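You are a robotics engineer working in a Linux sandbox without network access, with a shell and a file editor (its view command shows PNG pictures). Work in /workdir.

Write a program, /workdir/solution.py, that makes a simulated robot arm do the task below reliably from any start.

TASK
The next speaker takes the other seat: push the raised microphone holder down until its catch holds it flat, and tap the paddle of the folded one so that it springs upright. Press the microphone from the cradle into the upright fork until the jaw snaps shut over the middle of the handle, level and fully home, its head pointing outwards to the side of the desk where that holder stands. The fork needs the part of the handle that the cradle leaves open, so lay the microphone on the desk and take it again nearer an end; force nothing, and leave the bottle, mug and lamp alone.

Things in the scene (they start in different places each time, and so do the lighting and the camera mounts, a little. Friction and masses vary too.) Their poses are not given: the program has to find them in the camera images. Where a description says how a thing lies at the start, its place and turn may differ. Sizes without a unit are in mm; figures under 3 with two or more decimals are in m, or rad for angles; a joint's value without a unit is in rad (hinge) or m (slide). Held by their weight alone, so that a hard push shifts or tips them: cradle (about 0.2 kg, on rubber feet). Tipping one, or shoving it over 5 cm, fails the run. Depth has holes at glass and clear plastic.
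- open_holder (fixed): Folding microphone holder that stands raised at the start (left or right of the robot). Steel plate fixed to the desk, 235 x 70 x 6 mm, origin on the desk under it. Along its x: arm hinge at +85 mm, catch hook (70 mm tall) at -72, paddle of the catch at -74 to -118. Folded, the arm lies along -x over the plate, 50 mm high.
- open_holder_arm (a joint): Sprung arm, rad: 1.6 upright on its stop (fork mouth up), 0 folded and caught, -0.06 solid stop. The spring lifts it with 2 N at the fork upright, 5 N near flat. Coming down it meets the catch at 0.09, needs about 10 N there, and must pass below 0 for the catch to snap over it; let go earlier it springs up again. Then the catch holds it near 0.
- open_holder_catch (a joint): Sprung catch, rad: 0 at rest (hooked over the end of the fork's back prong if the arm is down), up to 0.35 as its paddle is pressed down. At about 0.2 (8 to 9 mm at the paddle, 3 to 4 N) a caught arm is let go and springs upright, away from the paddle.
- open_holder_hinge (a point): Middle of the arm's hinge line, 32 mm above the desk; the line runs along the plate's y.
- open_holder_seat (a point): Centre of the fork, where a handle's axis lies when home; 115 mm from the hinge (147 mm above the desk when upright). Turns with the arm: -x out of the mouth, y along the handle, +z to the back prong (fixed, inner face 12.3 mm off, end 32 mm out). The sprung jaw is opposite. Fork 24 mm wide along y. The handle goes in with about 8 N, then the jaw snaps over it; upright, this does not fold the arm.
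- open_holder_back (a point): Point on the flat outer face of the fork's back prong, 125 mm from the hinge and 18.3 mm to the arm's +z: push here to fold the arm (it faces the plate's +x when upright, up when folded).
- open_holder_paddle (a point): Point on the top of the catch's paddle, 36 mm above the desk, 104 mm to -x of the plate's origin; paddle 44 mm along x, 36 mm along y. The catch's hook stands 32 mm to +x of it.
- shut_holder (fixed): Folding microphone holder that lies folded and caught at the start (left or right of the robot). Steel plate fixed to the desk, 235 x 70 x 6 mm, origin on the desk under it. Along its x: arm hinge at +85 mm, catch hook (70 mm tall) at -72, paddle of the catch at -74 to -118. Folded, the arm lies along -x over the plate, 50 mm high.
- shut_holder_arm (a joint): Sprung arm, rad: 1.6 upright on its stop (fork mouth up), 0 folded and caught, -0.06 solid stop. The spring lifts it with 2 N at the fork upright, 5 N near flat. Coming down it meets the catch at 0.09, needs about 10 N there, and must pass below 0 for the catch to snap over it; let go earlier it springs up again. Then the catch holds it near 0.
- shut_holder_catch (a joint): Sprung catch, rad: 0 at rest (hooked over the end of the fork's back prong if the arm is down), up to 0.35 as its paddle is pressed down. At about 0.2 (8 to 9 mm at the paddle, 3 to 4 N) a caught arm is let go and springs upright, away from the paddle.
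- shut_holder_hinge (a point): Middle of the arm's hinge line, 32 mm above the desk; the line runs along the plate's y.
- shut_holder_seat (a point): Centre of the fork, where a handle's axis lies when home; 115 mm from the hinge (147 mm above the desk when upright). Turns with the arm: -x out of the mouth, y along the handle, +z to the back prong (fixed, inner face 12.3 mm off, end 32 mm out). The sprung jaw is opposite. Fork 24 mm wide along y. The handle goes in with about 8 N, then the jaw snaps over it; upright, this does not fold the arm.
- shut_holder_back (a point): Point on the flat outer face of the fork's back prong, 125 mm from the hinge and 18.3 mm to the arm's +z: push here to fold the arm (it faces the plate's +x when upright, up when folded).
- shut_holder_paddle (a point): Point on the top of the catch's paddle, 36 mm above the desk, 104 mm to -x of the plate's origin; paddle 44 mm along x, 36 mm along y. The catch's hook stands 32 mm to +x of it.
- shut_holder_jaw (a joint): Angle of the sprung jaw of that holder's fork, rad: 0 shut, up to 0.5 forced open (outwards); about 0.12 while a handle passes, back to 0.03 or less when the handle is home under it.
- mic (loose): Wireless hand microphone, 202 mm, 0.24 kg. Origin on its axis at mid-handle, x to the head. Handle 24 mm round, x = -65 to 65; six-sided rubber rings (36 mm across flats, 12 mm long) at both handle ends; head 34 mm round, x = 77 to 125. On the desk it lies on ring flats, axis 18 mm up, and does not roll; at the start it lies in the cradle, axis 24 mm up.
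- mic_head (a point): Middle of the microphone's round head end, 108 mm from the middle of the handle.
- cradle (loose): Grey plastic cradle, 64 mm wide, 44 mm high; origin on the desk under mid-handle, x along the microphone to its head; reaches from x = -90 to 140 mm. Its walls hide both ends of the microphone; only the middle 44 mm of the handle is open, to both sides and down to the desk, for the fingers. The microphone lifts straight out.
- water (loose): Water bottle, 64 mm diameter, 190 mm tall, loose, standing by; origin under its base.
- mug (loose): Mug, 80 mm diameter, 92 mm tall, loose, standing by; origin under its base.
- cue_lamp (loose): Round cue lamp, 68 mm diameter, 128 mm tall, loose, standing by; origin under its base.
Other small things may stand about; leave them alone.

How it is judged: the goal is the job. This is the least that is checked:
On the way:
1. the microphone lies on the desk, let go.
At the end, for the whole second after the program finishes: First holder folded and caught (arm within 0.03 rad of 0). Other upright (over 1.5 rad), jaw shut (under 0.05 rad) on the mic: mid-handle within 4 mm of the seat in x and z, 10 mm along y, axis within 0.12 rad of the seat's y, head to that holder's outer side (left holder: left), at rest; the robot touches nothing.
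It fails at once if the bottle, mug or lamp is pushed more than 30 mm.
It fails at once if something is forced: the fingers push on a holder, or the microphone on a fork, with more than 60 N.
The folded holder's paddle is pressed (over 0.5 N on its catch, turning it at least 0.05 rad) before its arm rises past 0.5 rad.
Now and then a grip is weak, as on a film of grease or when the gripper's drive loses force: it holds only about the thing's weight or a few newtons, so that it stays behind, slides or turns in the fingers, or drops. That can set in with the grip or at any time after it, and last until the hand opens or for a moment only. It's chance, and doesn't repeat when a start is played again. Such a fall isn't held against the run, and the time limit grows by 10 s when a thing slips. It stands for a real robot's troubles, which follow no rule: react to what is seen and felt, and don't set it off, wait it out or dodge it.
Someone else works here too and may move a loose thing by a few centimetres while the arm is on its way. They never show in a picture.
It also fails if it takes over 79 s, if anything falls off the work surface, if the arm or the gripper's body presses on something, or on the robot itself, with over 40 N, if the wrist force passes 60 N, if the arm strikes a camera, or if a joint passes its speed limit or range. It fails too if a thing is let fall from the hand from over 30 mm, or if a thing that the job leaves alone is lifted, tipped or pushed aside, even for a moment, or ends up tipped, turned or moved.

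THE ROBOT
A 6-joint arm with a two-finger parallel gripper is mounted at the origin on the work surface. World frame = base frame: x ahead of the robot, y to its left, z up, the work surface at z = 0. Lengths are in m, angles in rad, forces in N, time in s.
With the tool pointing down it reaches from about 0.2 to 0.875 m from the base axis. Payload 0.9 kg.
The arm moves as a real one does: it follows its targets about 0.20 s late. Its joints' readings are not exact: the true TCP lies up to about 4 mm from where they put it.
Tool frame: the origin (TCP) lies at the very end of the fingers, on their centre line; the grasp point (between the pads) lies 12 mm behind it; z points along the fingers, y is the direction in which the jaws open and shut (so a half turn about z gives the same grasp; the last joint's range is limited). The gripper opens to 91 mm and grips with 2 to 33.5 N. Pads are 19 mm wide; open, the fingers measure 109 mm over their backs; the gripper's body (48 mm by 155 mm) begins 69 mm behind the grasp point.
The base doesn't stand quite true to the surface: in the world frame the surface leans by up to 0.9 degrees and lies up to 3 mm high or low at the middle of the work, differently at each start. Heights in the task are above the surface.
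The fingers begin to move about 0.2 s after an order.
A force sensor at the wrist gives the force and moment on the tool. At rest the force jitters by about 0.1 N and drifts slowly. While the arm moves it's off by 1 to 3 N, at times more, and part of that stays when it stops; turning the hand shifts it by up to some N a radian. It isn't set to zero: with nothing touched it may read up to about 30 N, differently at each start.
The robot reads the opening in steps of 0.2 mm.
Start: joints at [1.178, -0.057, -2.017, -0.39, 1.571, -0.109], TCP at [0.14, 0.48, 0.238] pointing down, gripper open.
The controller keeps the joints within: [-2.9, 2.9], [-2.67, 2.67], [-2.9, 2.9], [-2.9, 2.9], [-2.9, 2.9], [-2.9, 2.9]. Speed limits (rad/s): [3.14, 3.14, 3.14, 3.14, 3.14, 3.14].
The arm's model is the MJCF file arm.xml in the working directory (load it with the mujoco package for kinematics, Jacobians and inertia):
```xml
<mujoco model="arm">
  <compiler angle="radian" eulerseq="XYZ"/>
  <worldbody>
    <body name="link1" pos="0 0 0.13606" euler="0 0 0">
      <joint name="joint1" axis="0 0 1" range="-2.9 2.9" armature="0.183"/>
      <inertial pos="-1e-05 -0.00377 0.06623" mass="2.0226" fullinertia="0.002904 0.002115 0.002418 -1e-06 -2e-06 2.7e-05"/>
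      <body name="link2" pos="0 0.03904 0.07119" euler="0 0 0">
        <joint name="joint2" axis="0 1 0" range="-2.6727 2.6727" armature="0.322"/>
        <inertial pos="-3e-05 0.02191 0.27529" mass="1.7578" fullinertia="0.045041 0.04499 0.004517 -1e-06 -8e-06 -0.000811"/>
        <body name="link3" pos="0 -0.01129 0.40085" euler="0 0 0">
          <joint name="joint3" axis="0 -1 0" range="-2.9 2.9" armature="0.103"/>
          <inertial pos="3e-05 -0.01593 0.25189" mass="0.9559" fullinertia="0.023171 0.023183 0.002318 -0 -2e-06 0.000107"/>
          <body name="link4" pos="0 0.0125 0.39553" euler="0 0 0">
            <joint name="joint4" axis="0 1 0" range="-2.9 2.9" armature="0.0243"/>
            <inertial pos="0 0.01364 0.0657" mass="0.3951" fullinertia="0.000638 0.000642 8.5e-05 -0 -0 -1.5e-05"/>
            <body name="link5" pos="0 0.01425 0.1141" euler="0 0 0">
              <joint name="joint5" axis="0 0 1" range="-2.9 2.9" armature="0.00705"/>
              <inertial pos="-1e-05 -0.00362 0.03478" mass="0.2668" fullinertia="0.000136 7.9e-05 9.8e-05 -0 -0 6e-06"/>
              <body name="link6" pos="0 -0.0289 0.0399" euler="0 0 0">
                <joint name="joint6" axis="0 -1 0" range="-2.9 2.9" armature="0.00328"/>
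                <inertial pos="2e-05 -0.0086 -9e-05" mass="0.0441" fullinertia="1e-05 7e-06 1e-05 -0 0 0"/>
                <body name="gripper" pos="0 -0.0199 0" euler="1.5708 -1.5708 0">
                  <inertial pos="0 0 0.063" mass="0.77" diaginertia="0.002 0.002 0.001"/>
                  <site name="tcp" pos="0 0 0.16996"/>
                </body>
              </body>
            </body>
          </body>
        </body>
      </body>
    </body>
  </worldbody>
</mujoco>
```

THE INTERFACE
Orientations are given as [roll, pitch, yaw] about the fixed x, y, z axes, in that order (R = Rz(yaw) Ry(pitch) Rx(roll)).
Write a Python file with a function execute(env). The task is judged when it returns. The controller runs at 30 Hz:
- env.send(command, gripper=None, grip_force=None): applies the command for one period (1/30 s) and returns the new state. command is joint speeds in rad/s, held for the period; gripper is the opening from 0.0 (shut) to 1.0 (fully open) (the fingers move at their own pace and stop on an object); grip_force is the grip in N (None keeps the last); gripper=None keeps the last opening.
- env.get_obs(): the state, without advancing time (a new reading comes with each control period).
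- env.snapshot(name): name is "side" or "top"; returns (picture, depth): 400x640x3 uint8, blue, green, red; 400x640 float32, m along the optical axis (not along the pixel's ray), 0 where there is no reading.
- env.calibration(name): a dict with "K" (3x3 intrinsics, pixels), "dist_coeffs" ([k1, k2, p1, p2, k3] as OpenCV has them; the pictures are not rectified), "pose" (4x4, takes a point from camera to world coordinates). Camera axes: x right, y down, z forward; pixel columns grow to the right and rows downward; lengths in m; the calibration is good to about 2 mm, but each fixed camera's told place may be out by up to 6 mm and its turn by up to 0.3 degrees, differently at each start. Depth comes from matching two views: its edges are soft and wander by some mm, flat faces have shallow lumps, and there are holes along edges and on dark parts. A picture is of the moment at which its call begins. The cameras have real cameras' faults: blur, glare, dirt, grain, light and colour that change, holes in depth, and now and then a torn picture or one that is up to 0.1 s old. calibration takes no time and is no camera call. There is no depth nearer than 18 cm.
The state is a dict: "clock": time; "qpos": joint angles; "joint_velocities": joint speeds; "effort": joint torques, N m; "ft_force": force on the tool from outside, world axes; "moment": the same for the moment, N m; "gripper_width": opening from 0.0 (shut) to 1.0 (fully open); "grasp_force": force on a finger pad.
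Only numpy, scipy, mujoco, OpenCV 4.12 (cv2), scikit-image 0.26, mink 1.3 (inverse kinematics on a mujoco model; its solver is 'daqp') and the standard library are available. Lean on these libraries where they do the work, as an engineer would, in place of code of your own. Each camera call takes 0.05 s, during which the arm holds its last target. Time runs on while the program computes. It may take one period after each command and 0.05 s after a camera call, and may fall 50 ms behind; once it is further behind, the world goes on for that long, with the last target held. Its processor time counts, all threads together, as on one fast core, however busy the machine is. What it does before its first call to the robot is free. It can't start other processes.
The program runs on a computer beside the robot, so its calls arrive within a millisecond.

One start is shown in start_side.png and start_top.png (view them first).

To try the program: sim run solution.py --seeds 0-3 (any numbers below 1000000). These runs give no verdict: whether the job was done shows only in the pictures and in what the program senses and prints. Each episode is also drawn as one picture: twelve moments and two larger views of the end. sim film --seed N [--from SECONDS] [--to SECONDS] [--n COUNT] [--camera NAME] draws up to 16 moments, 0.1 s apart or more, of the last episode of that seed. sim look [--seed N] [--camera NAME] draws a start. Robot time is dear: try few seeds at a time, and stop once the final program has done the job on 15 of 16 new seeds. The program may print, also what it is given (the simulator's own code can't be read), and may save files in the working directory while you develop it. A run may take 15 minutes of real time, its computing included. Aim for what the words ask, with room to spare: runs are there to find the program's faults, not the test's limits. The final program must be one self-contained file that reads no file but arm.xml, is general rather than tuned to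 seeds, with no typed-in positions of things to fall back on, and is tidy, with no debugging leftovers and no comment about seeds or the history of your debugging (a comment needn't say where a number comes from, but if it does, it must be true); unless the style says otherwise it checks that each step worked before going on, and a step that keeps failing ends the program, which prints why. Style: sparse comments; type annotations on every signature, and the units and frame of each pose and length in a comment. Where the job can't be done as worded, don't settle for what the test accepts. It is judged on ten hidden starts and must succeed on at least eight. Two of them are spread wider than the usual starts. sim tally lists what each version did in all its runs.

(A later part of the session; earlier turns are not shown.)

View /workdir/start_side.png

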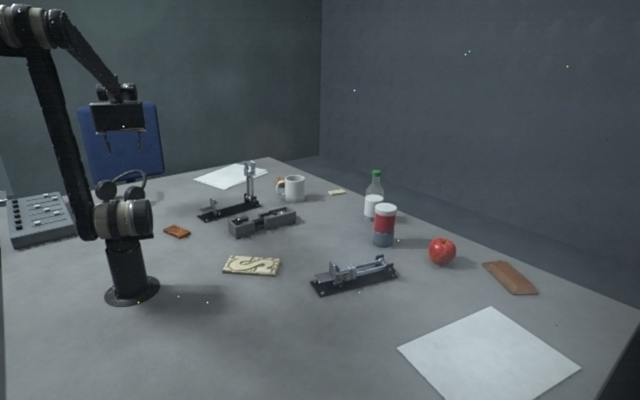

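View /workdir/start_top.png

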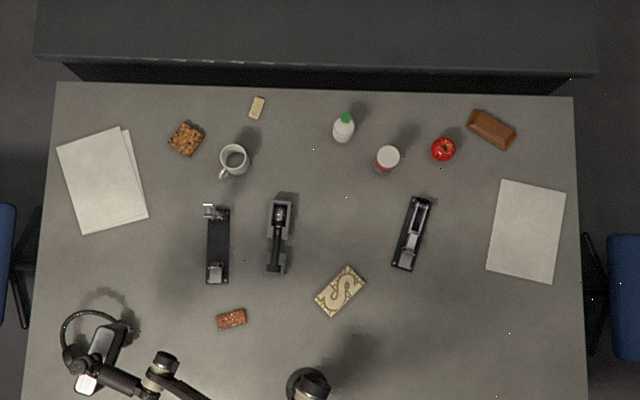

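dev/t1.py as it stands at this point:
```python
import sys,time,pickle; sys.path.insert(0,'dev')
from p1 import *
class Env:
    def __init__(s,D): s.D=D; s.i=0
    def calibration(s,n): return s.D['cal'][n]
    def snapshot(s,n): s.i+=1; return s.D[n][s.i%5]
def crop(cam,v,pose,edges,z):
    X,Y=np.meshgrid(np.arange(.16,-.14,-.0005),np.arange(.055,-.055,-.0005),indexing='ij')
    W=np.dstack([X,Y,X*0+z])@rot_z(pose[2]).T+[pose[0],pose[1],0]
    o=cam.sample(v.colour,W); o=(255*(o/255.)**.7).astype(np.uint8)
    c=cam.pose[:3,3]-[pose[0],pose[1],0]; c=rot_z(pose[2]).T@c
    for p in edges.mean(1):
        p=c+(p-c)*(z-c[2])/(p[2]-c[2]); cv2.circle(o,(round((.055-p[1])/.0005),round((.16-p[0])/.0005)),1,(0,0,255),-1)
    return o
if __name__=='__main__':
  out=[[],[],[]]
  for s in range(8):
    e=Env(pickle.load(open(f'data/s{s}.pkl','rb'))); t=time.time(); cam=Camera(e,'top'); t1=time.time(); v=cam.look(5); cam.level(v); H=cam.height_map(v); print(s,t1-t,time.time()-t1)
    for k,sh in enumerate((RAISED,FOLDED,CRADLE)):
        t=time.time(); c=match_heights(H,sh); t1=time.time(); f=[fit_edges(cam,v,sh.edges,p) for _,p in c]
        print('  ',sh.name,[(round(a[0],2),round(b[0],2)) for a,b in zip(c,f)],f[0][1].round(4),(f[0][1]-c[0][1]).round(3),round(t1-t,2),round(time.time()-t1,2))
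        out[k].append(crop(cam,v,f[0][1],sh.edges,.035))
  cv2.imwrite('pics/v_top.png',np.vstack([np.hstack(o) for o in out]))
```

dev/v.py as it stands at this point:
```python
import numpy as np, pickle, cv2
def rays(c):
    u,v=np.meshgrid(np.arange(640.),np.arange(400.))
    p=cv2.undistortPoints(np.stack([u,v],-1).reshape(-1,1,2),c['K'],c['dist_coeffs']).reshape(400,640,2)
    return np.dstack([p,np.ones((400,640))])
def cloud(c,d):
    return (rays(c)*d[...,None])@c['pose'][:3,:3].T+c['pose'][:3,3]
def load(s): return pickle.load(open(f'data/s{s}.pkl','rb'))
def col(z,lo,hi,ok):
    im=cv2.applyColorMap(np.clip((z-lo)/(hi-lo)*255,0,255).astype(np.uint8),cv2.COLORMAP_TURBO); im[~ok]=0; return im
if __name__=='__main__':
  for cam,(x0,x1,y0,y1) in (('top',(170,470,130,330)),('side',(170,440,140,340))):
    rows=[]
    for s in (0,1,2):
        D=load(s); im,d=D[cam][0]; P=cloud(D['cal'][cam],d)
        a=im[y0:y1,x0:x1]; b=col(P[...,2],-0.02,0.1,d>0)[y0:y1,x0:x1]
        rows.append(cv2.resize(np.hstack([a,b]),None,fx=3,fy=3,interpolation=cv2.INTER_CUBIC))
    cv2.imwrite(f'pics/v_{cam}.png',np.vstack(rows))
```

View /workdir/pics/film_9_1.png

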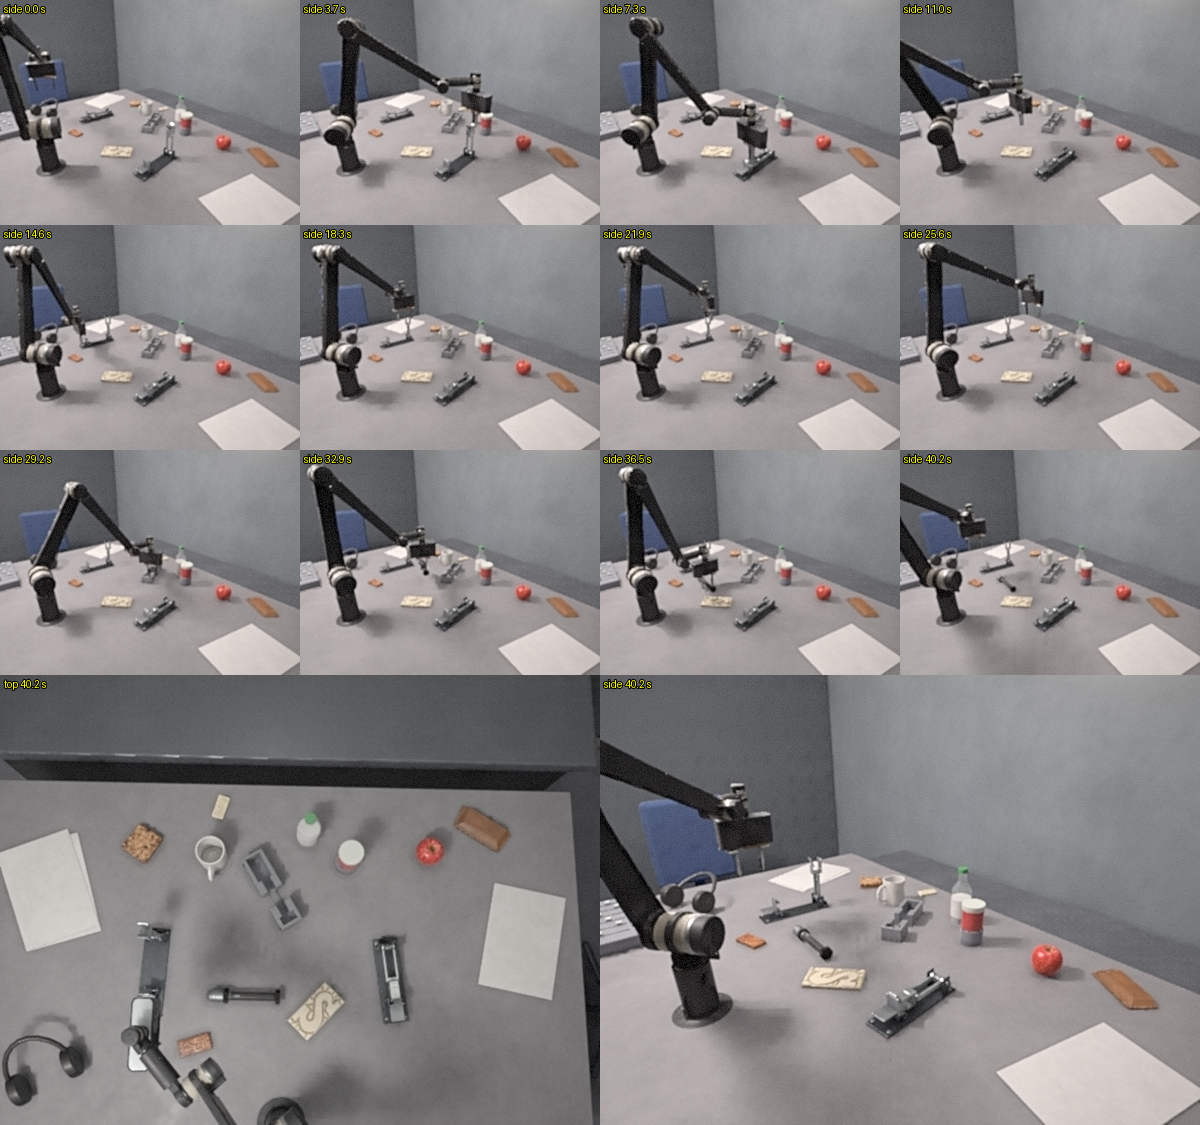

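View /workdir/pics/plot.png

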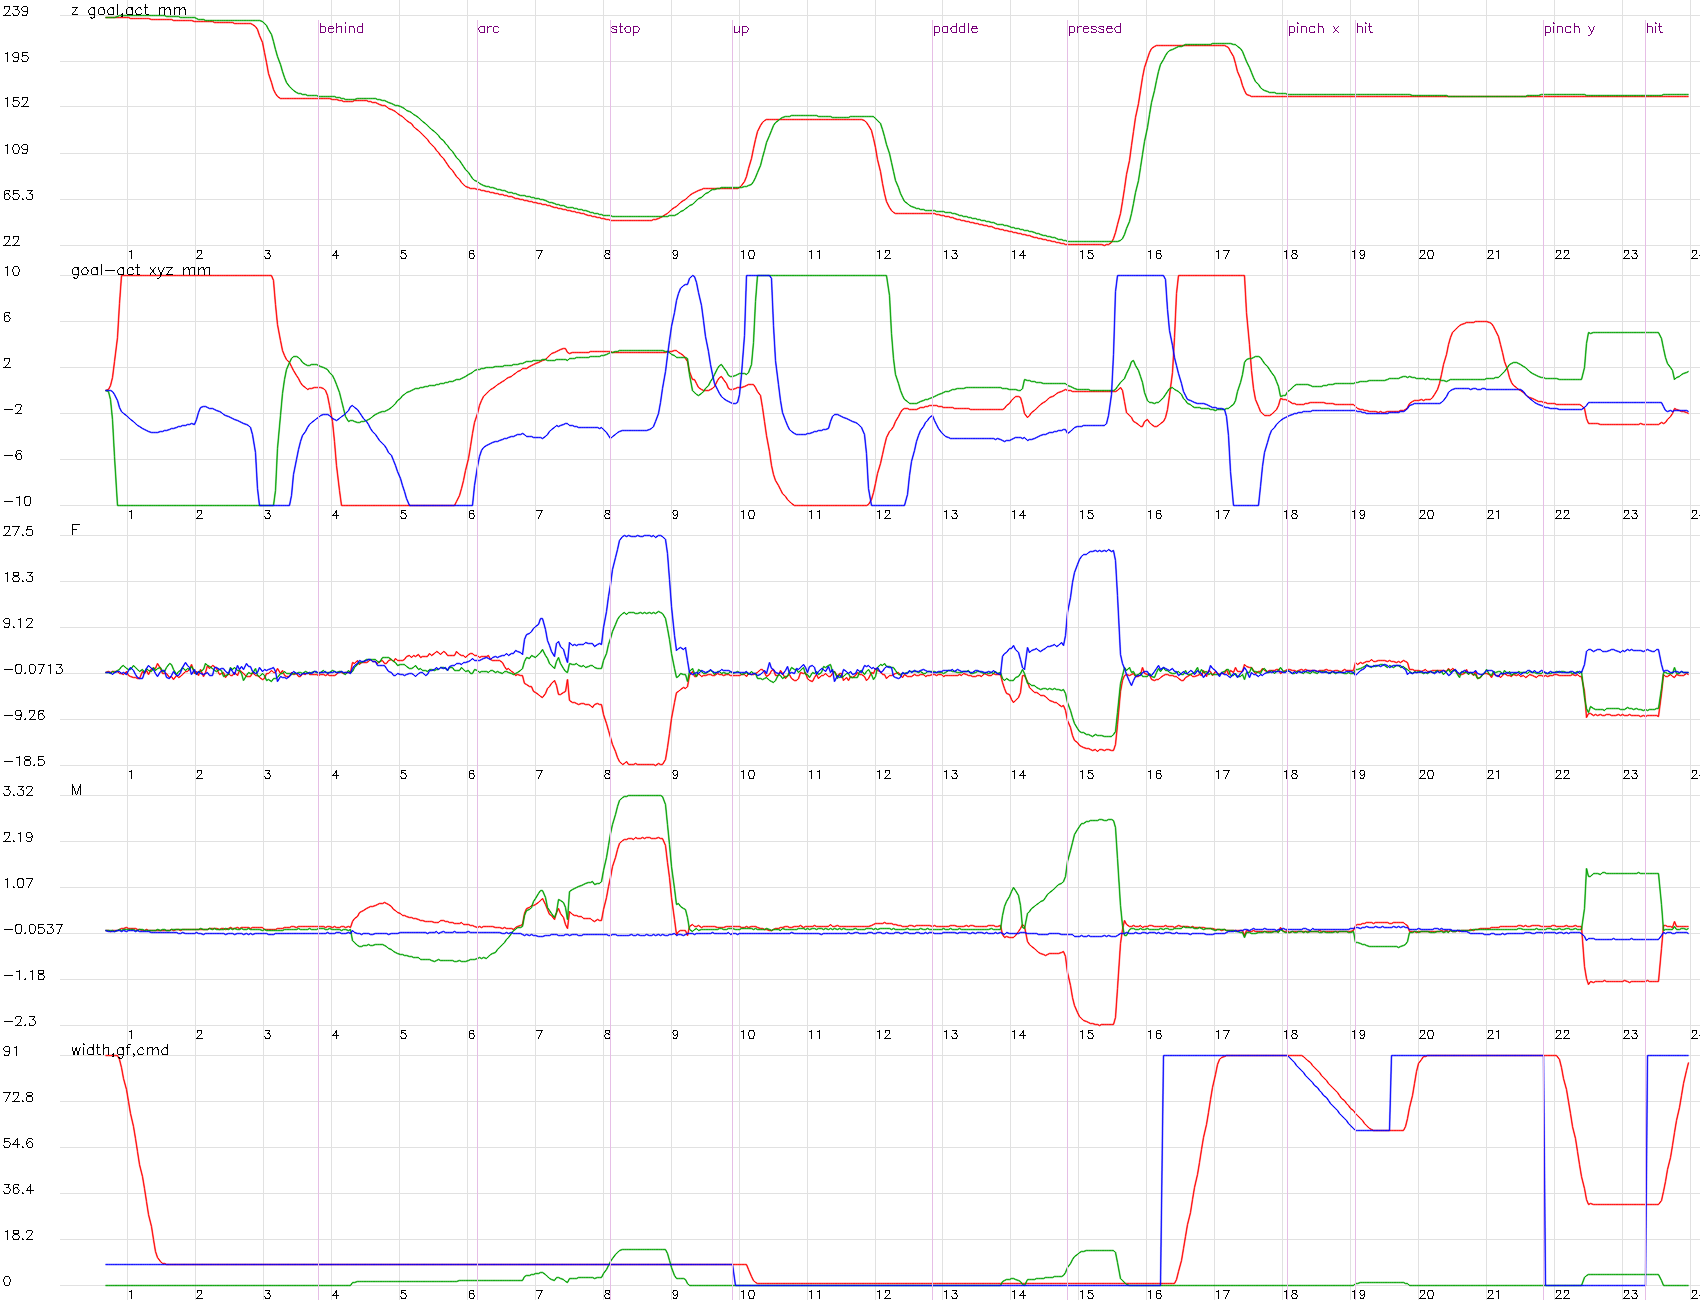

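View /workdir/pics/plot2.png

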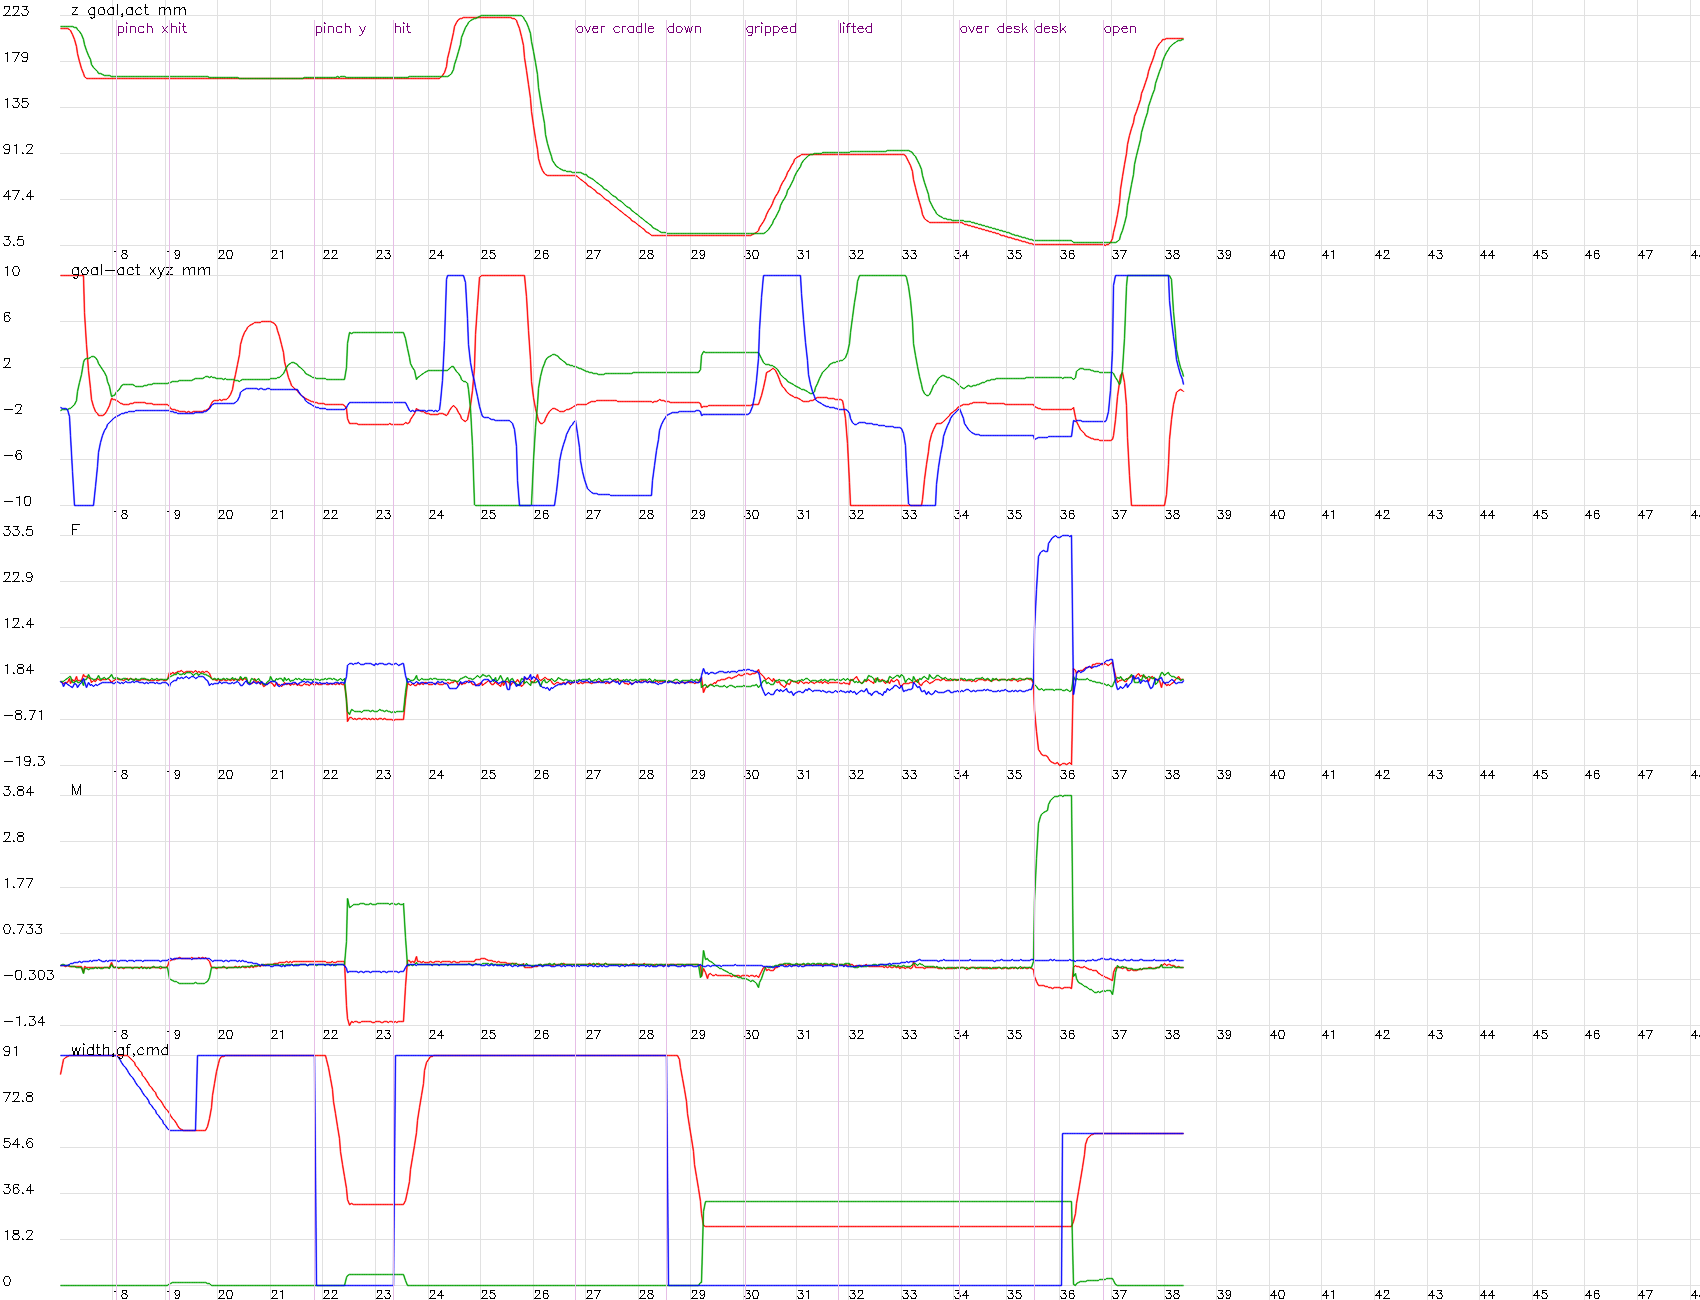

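```bash
cd /workdir; cat > dev/t2.py <<'E'
import sys; sys.path.insert(0,'dev')
from t1 import *
D=pickle.load(open('data/e1.pkl','rb')); L=D['log']
np.set_printoptions(precision=4,suppress=True,linewidth=200)
def seg(a,b): m=(L[:,0]>a)&(L[:,0]<b); return L[m,9:15].mean(0),L[m,9:15].std(0)
print(seg(28.3,28.9)); print(seg(31.4,31.8)); print(seg(26.5,26.8))
for a,b in((18.85,19.2),(22.3,22.55),(13.7,14.3)): print(L[(L[:,0]>a)&(L[:,0]<b)][:,[0,5,6,7,9,10,11,15,16]])
e=Env(D); cam=Camera(e,'top'); v=cam.look(5); cam.level(v); H=cam.height_map(v)
o=crop(cam,v,np.array([.33,.09,np.pi/2]),np.zeros((1,2,3)),.018)
sc=Camera(e,'side'); s=sc.look(5); sc.level(s)
from v import col
a=cv2.resize(s.colour[150:270,180:400],None,fx=5,fy=5,interpolation=cv2.INTER_CUBIC)
z=sc.cloud(s)[...,2]; b=cv2.resize(col(np.nan_to_num(z),-.02,.1,np.isfinite(z))[150:270,180:400],None,fx=5,fy=5,interpolation=0)
h=cv2.resize(col(H,-.02,.1,H>-1)[20:130,60:200][::-1,::-1],(660,600),interpolation=0)
cv2.imwrite('pics/v_top.png',np.vstack([np.hstack([o,a,np.zeros((600,440,3),np.uint8)]),np.hstack([h,b])]))
E
python dev/t2.py
```

View /workdir/pics/v_top.png

```text
(array([  1.9305, -13.8293,  -6.1917,  -0.104 ,   0.0859,  -0.2305]), array([0.1544, 0.1623, 0.1763, 0.0067, 0.0065, 0.0071]))
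(array([  1.8379, -13.7034,  -8.1823,  -0.1072,   0.0979,  -0.227 ]), array([0.1182, 0.1628, 0.174 , 0.0083, 0.0077, 0.0068]))
(array([  1.7177, -13.7203,  -6.2766,  -0.101 ,   0.0861,  -0.2301]), array([0.1308, 0.1431, 0.2465, 0.0073, 0.0077, 0.0087]))
[[ 18.875    0.4772   0.3655   0.1638   2.1913 -13.581   -6.2757   0.074    0.    ]
 [ 18.9083   0.4772   0.3655   0.1638   2.5201 -13.6276  -6.3414   0.073    0.    ]
 [ 18.9417   0.4772   0.3655   0.1638   2.4043 -13.6252  -6.1374   0.0719   0.    ]
 [ 18.975    0.4772   0.3655   0.1638   2.3205 -13.6172  -6.1299   0.0709   0.    ]
 [ 19.0083   0.4772   0.3655   0.1638   2.3768 -13.6498  -6.0364   0.0699   0.    ]
 [ 19.0417   0.4772   0.3655   0.1638   2.4667 -13.6781  -6.3049   0.0691   0.    ]
 [ 19.075    0.4774   0.3654   0.1638   4.0649 -12.8675  -6.9656   0.068    0.7384]
 [ 19.1083   0.4775   0.3654   0.1638   3.592  -12.8579  -6.4516   0.067    0.7743]
 [ 19.1417   0.4776   0.3654   0.1639   4.0622 -12.6999  -5.937    0.066    0.8033]
 [ 19.175    0.4776   0.3654   0.1639   3.8997 -12.5101  -5.623    0.065    0.8265]]
[[ 22.3083   0.5032   0.3639   0.1637   1.4256 -13.532   -6.4307   0.0579   0.    ]
 [ 22.3417   0.5032   0.3639   0.1637   1.5555 -13.4127  -6.2024   0.0528   0.    ]
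 [ 22.375    0.5032   0.3639   0.1637   1.2769 -13.7735  -6.1193   0.0478   0.    ]
 [ 22.4083   0.5032   0.3639   0.1637   1.2795 -13.3634  -6.2921   0.0429   0.    ]
 [ 22.4417   0.5035   0.3629   0.1636  -1.8334 -18.5076  -4.7252   0.038    3.1079]
 [ 22.475    0.5044   0.3608   0.1633  -7.0083 -20.8089  -2.1256   0.0338   3.8688]
 [ 22.5083   0.5048   0.3598   0.1631  -6.2111 -21.5663  -1.7887   0.0319   4.0632]
 [ 22.5417   0.5048   0.3599   0.1631  -6.2404 -20.4109  -1.6682   0.0321   3.9674]]
[[ 13.7083   0.2938   0.3751   0.0433   1.3843 -13.5491  -6.3265   0.0005   0.    ]
 [ 13.7417   0.2938   0.3751   0.0428   1.799  -13.6822  -5.9495   0.0005   0.    ]
 [ 13.775    0.2938   0.3751   0.0423   1.5989 -13.3478  -6.2916   0.0005   0.    ]
 [ 13.8083   0.2938   0.3751   0.0418   1.6462 -13.6415  -6.4579   0.0005   0.    ]
 [ 13.8417   0.2939   0.3751   0.0413   1.5495 -13.5393  -6.6639   0.0005   0.    ]
 [ 13.875    0.2939   0.3751   0.0409   0.0504 -14.695   -3.1079   0.0005   1.4566]
 [ 13.9083   0.2937   0.3752   0.0404  -1.2418 -15.0672  -2.4517   0.0005   1.8461]
 [ 13.9417   0.2935   0.3752   0.0399  -2.1265 -14.7609  -2.3121   0.0005   2.0484]
 [ 13.975    0.2933   0.3752   0.0394  -2.4818 -15.0245  -1.5593   0.0005   2.2553]
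 [ 14.0083   0.293    0.3752   0.0388  -3.3099 -15.0601  -1.5492   0.0005   2.4409]
 [ 14.0417   0.2928   0.3753   0.0382  -3.8958 -15.1167  -0.8857   0.0005   2.573 ]
 [ 14.075    0.2927   0.3753   0.0376  -3.5012 -14.4626  -1.6432   0.0005   2.3639]
 [ 14.1083   0.2927   0.3753   0.0371  -2.9375 -14.2973  -2.396    0.0005   1.9362]
 [ 14.1417   0.2928   0.3753   0.0366  -1.9731 -13.7517  -3.6319   0.0005   1.3454]
 [ 14.175    0.2934   0.3752   0.0362   1.3173 -12.8649  -5.3063   0.0005   0.0635]
 [ 14.2083   0.2942   0.3744   0.0356   1.3643 -13.663   -5.7276   0.0005   0.    ]
 [ 14.2417   0.2945   0.3744   0.0354   0.2072 -15.6355  -1.2522   0.0005   2.2561]
 [ 14.275    0.2943   0.3745   0.0348  -0.9722 -15.6976  -2.2804   0.0005   2.0505]]
Traceback (most recent call last):
  File "/workdir/dev/t2.py", line 15, in <module>
    cv2.imwrite('pics/v_top.png',np.vstack([np.hstack([o,a,np.zeros((600,440,3),np.uint8)]),np.hstack([h,b])]))
                                            ~~~~~~~~~^^^^^^^^^^^^^^^^^^^^^^^^^^^^^^^^^^^^^^
ValueError: all the input array dimensions except for the concatenation axis must match exactly, but along dimension 0, the array at index 0 has size 601 and the array at index 1 has size 600
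```

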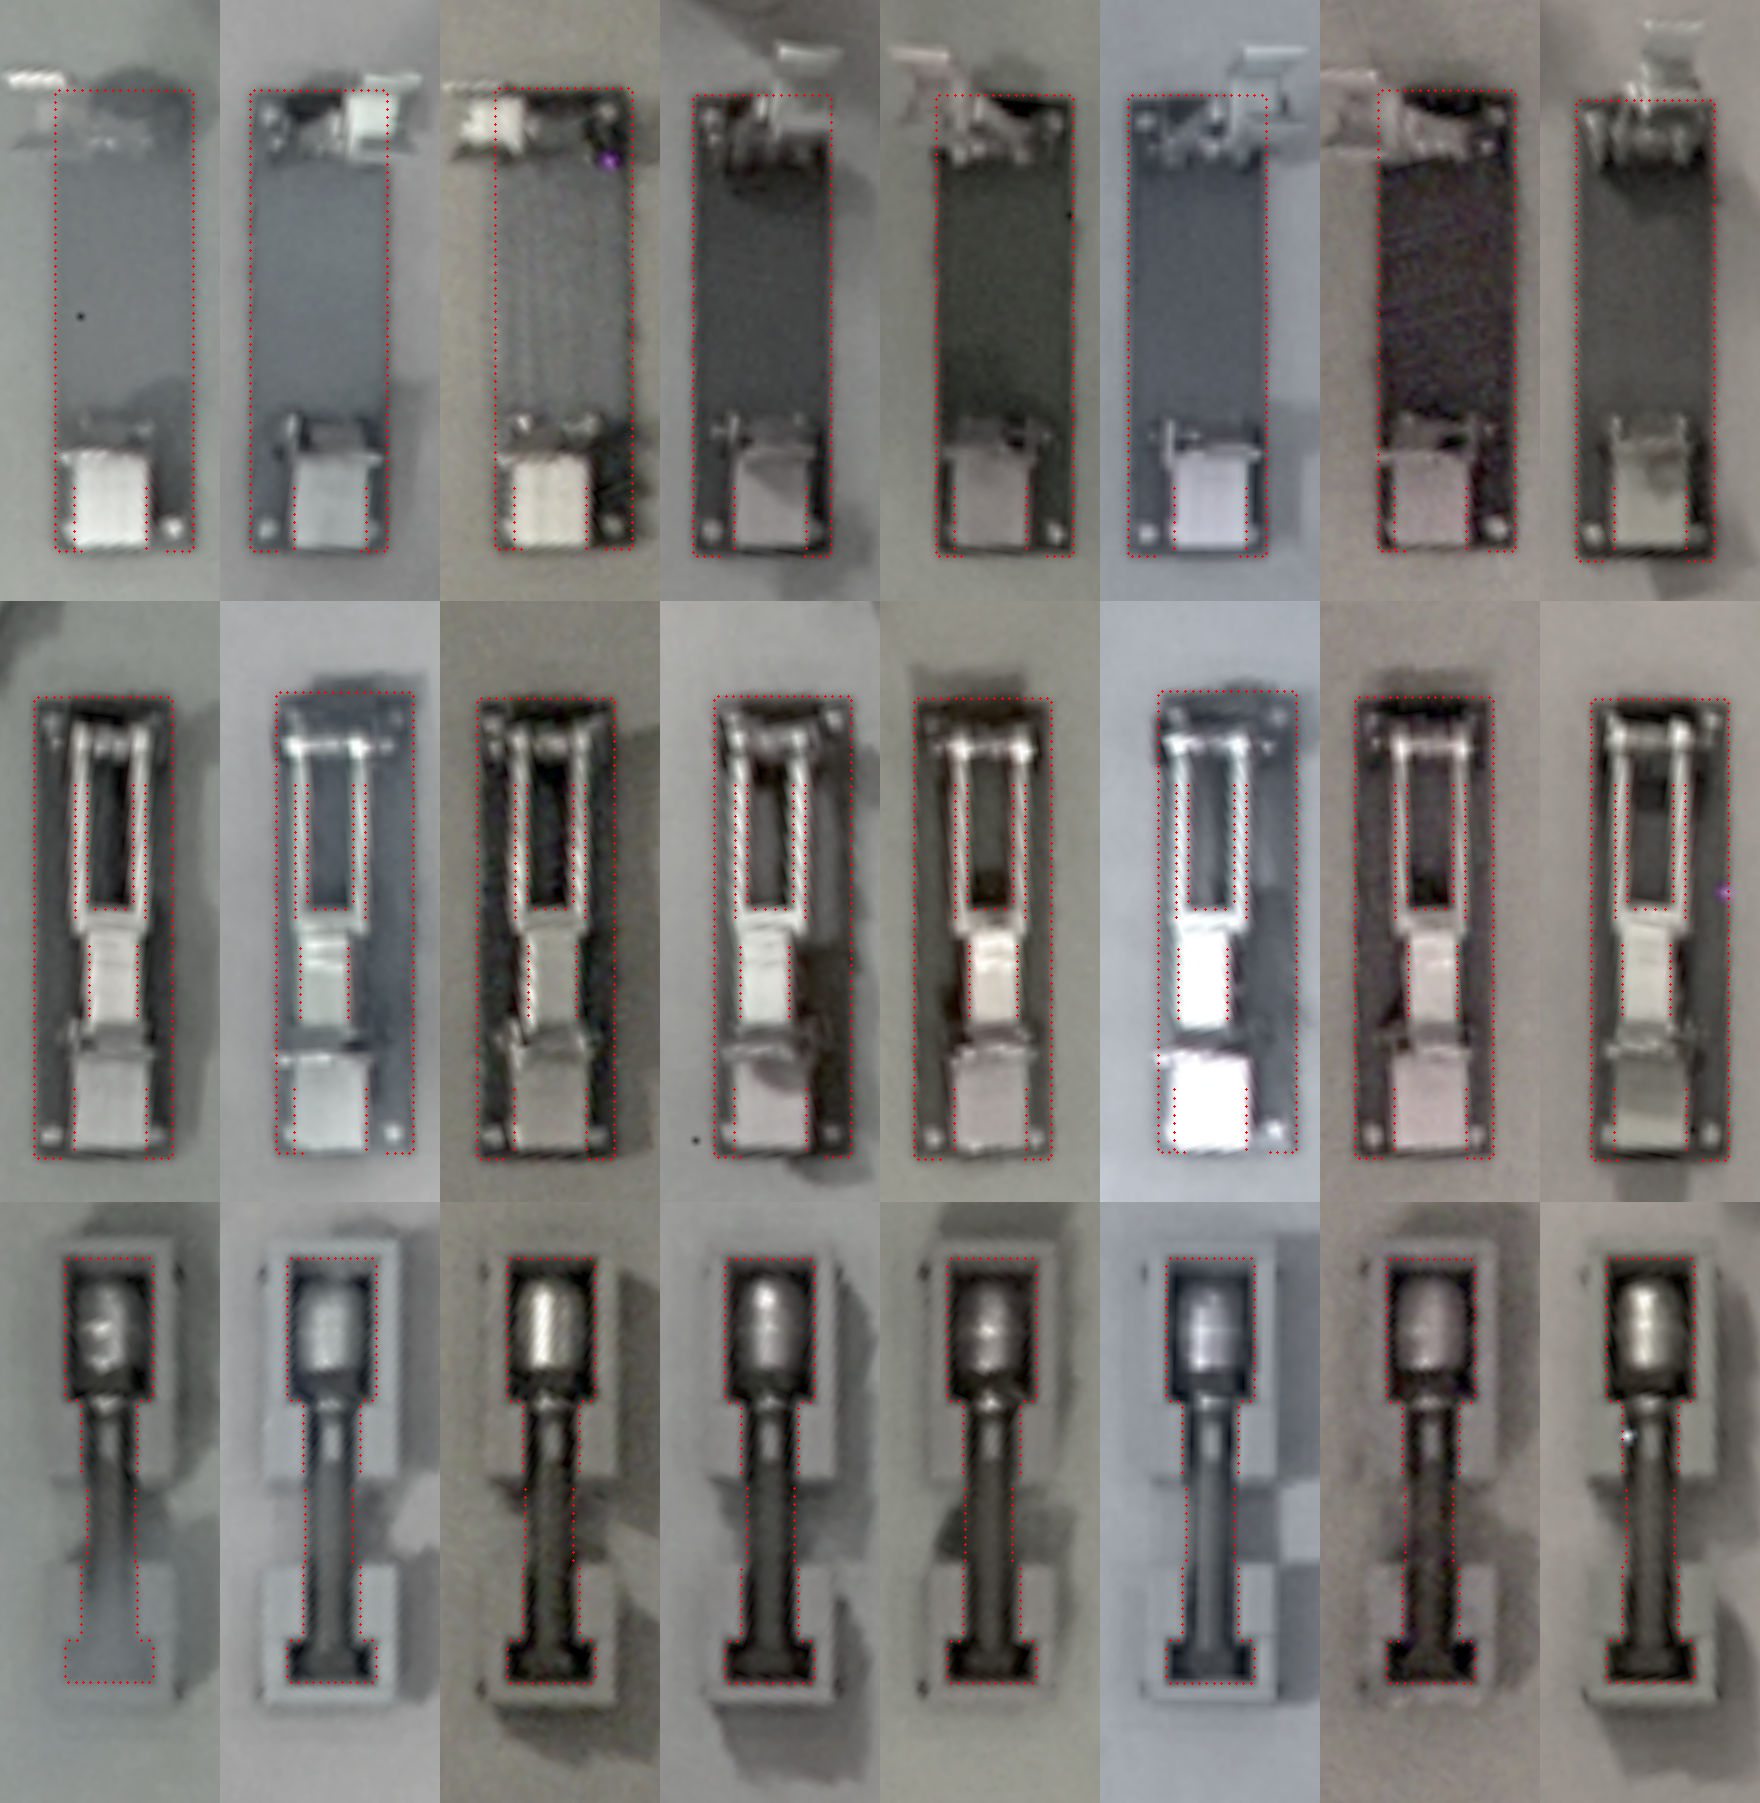

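```bash
cd /workdir; sed -i 's/np.hstack(\[o,a/np.hstack([o[:600,:220],a/' dev/t2.py; python dev/t2.py >/dev/null
```

View /workdir/pics/v_top.png

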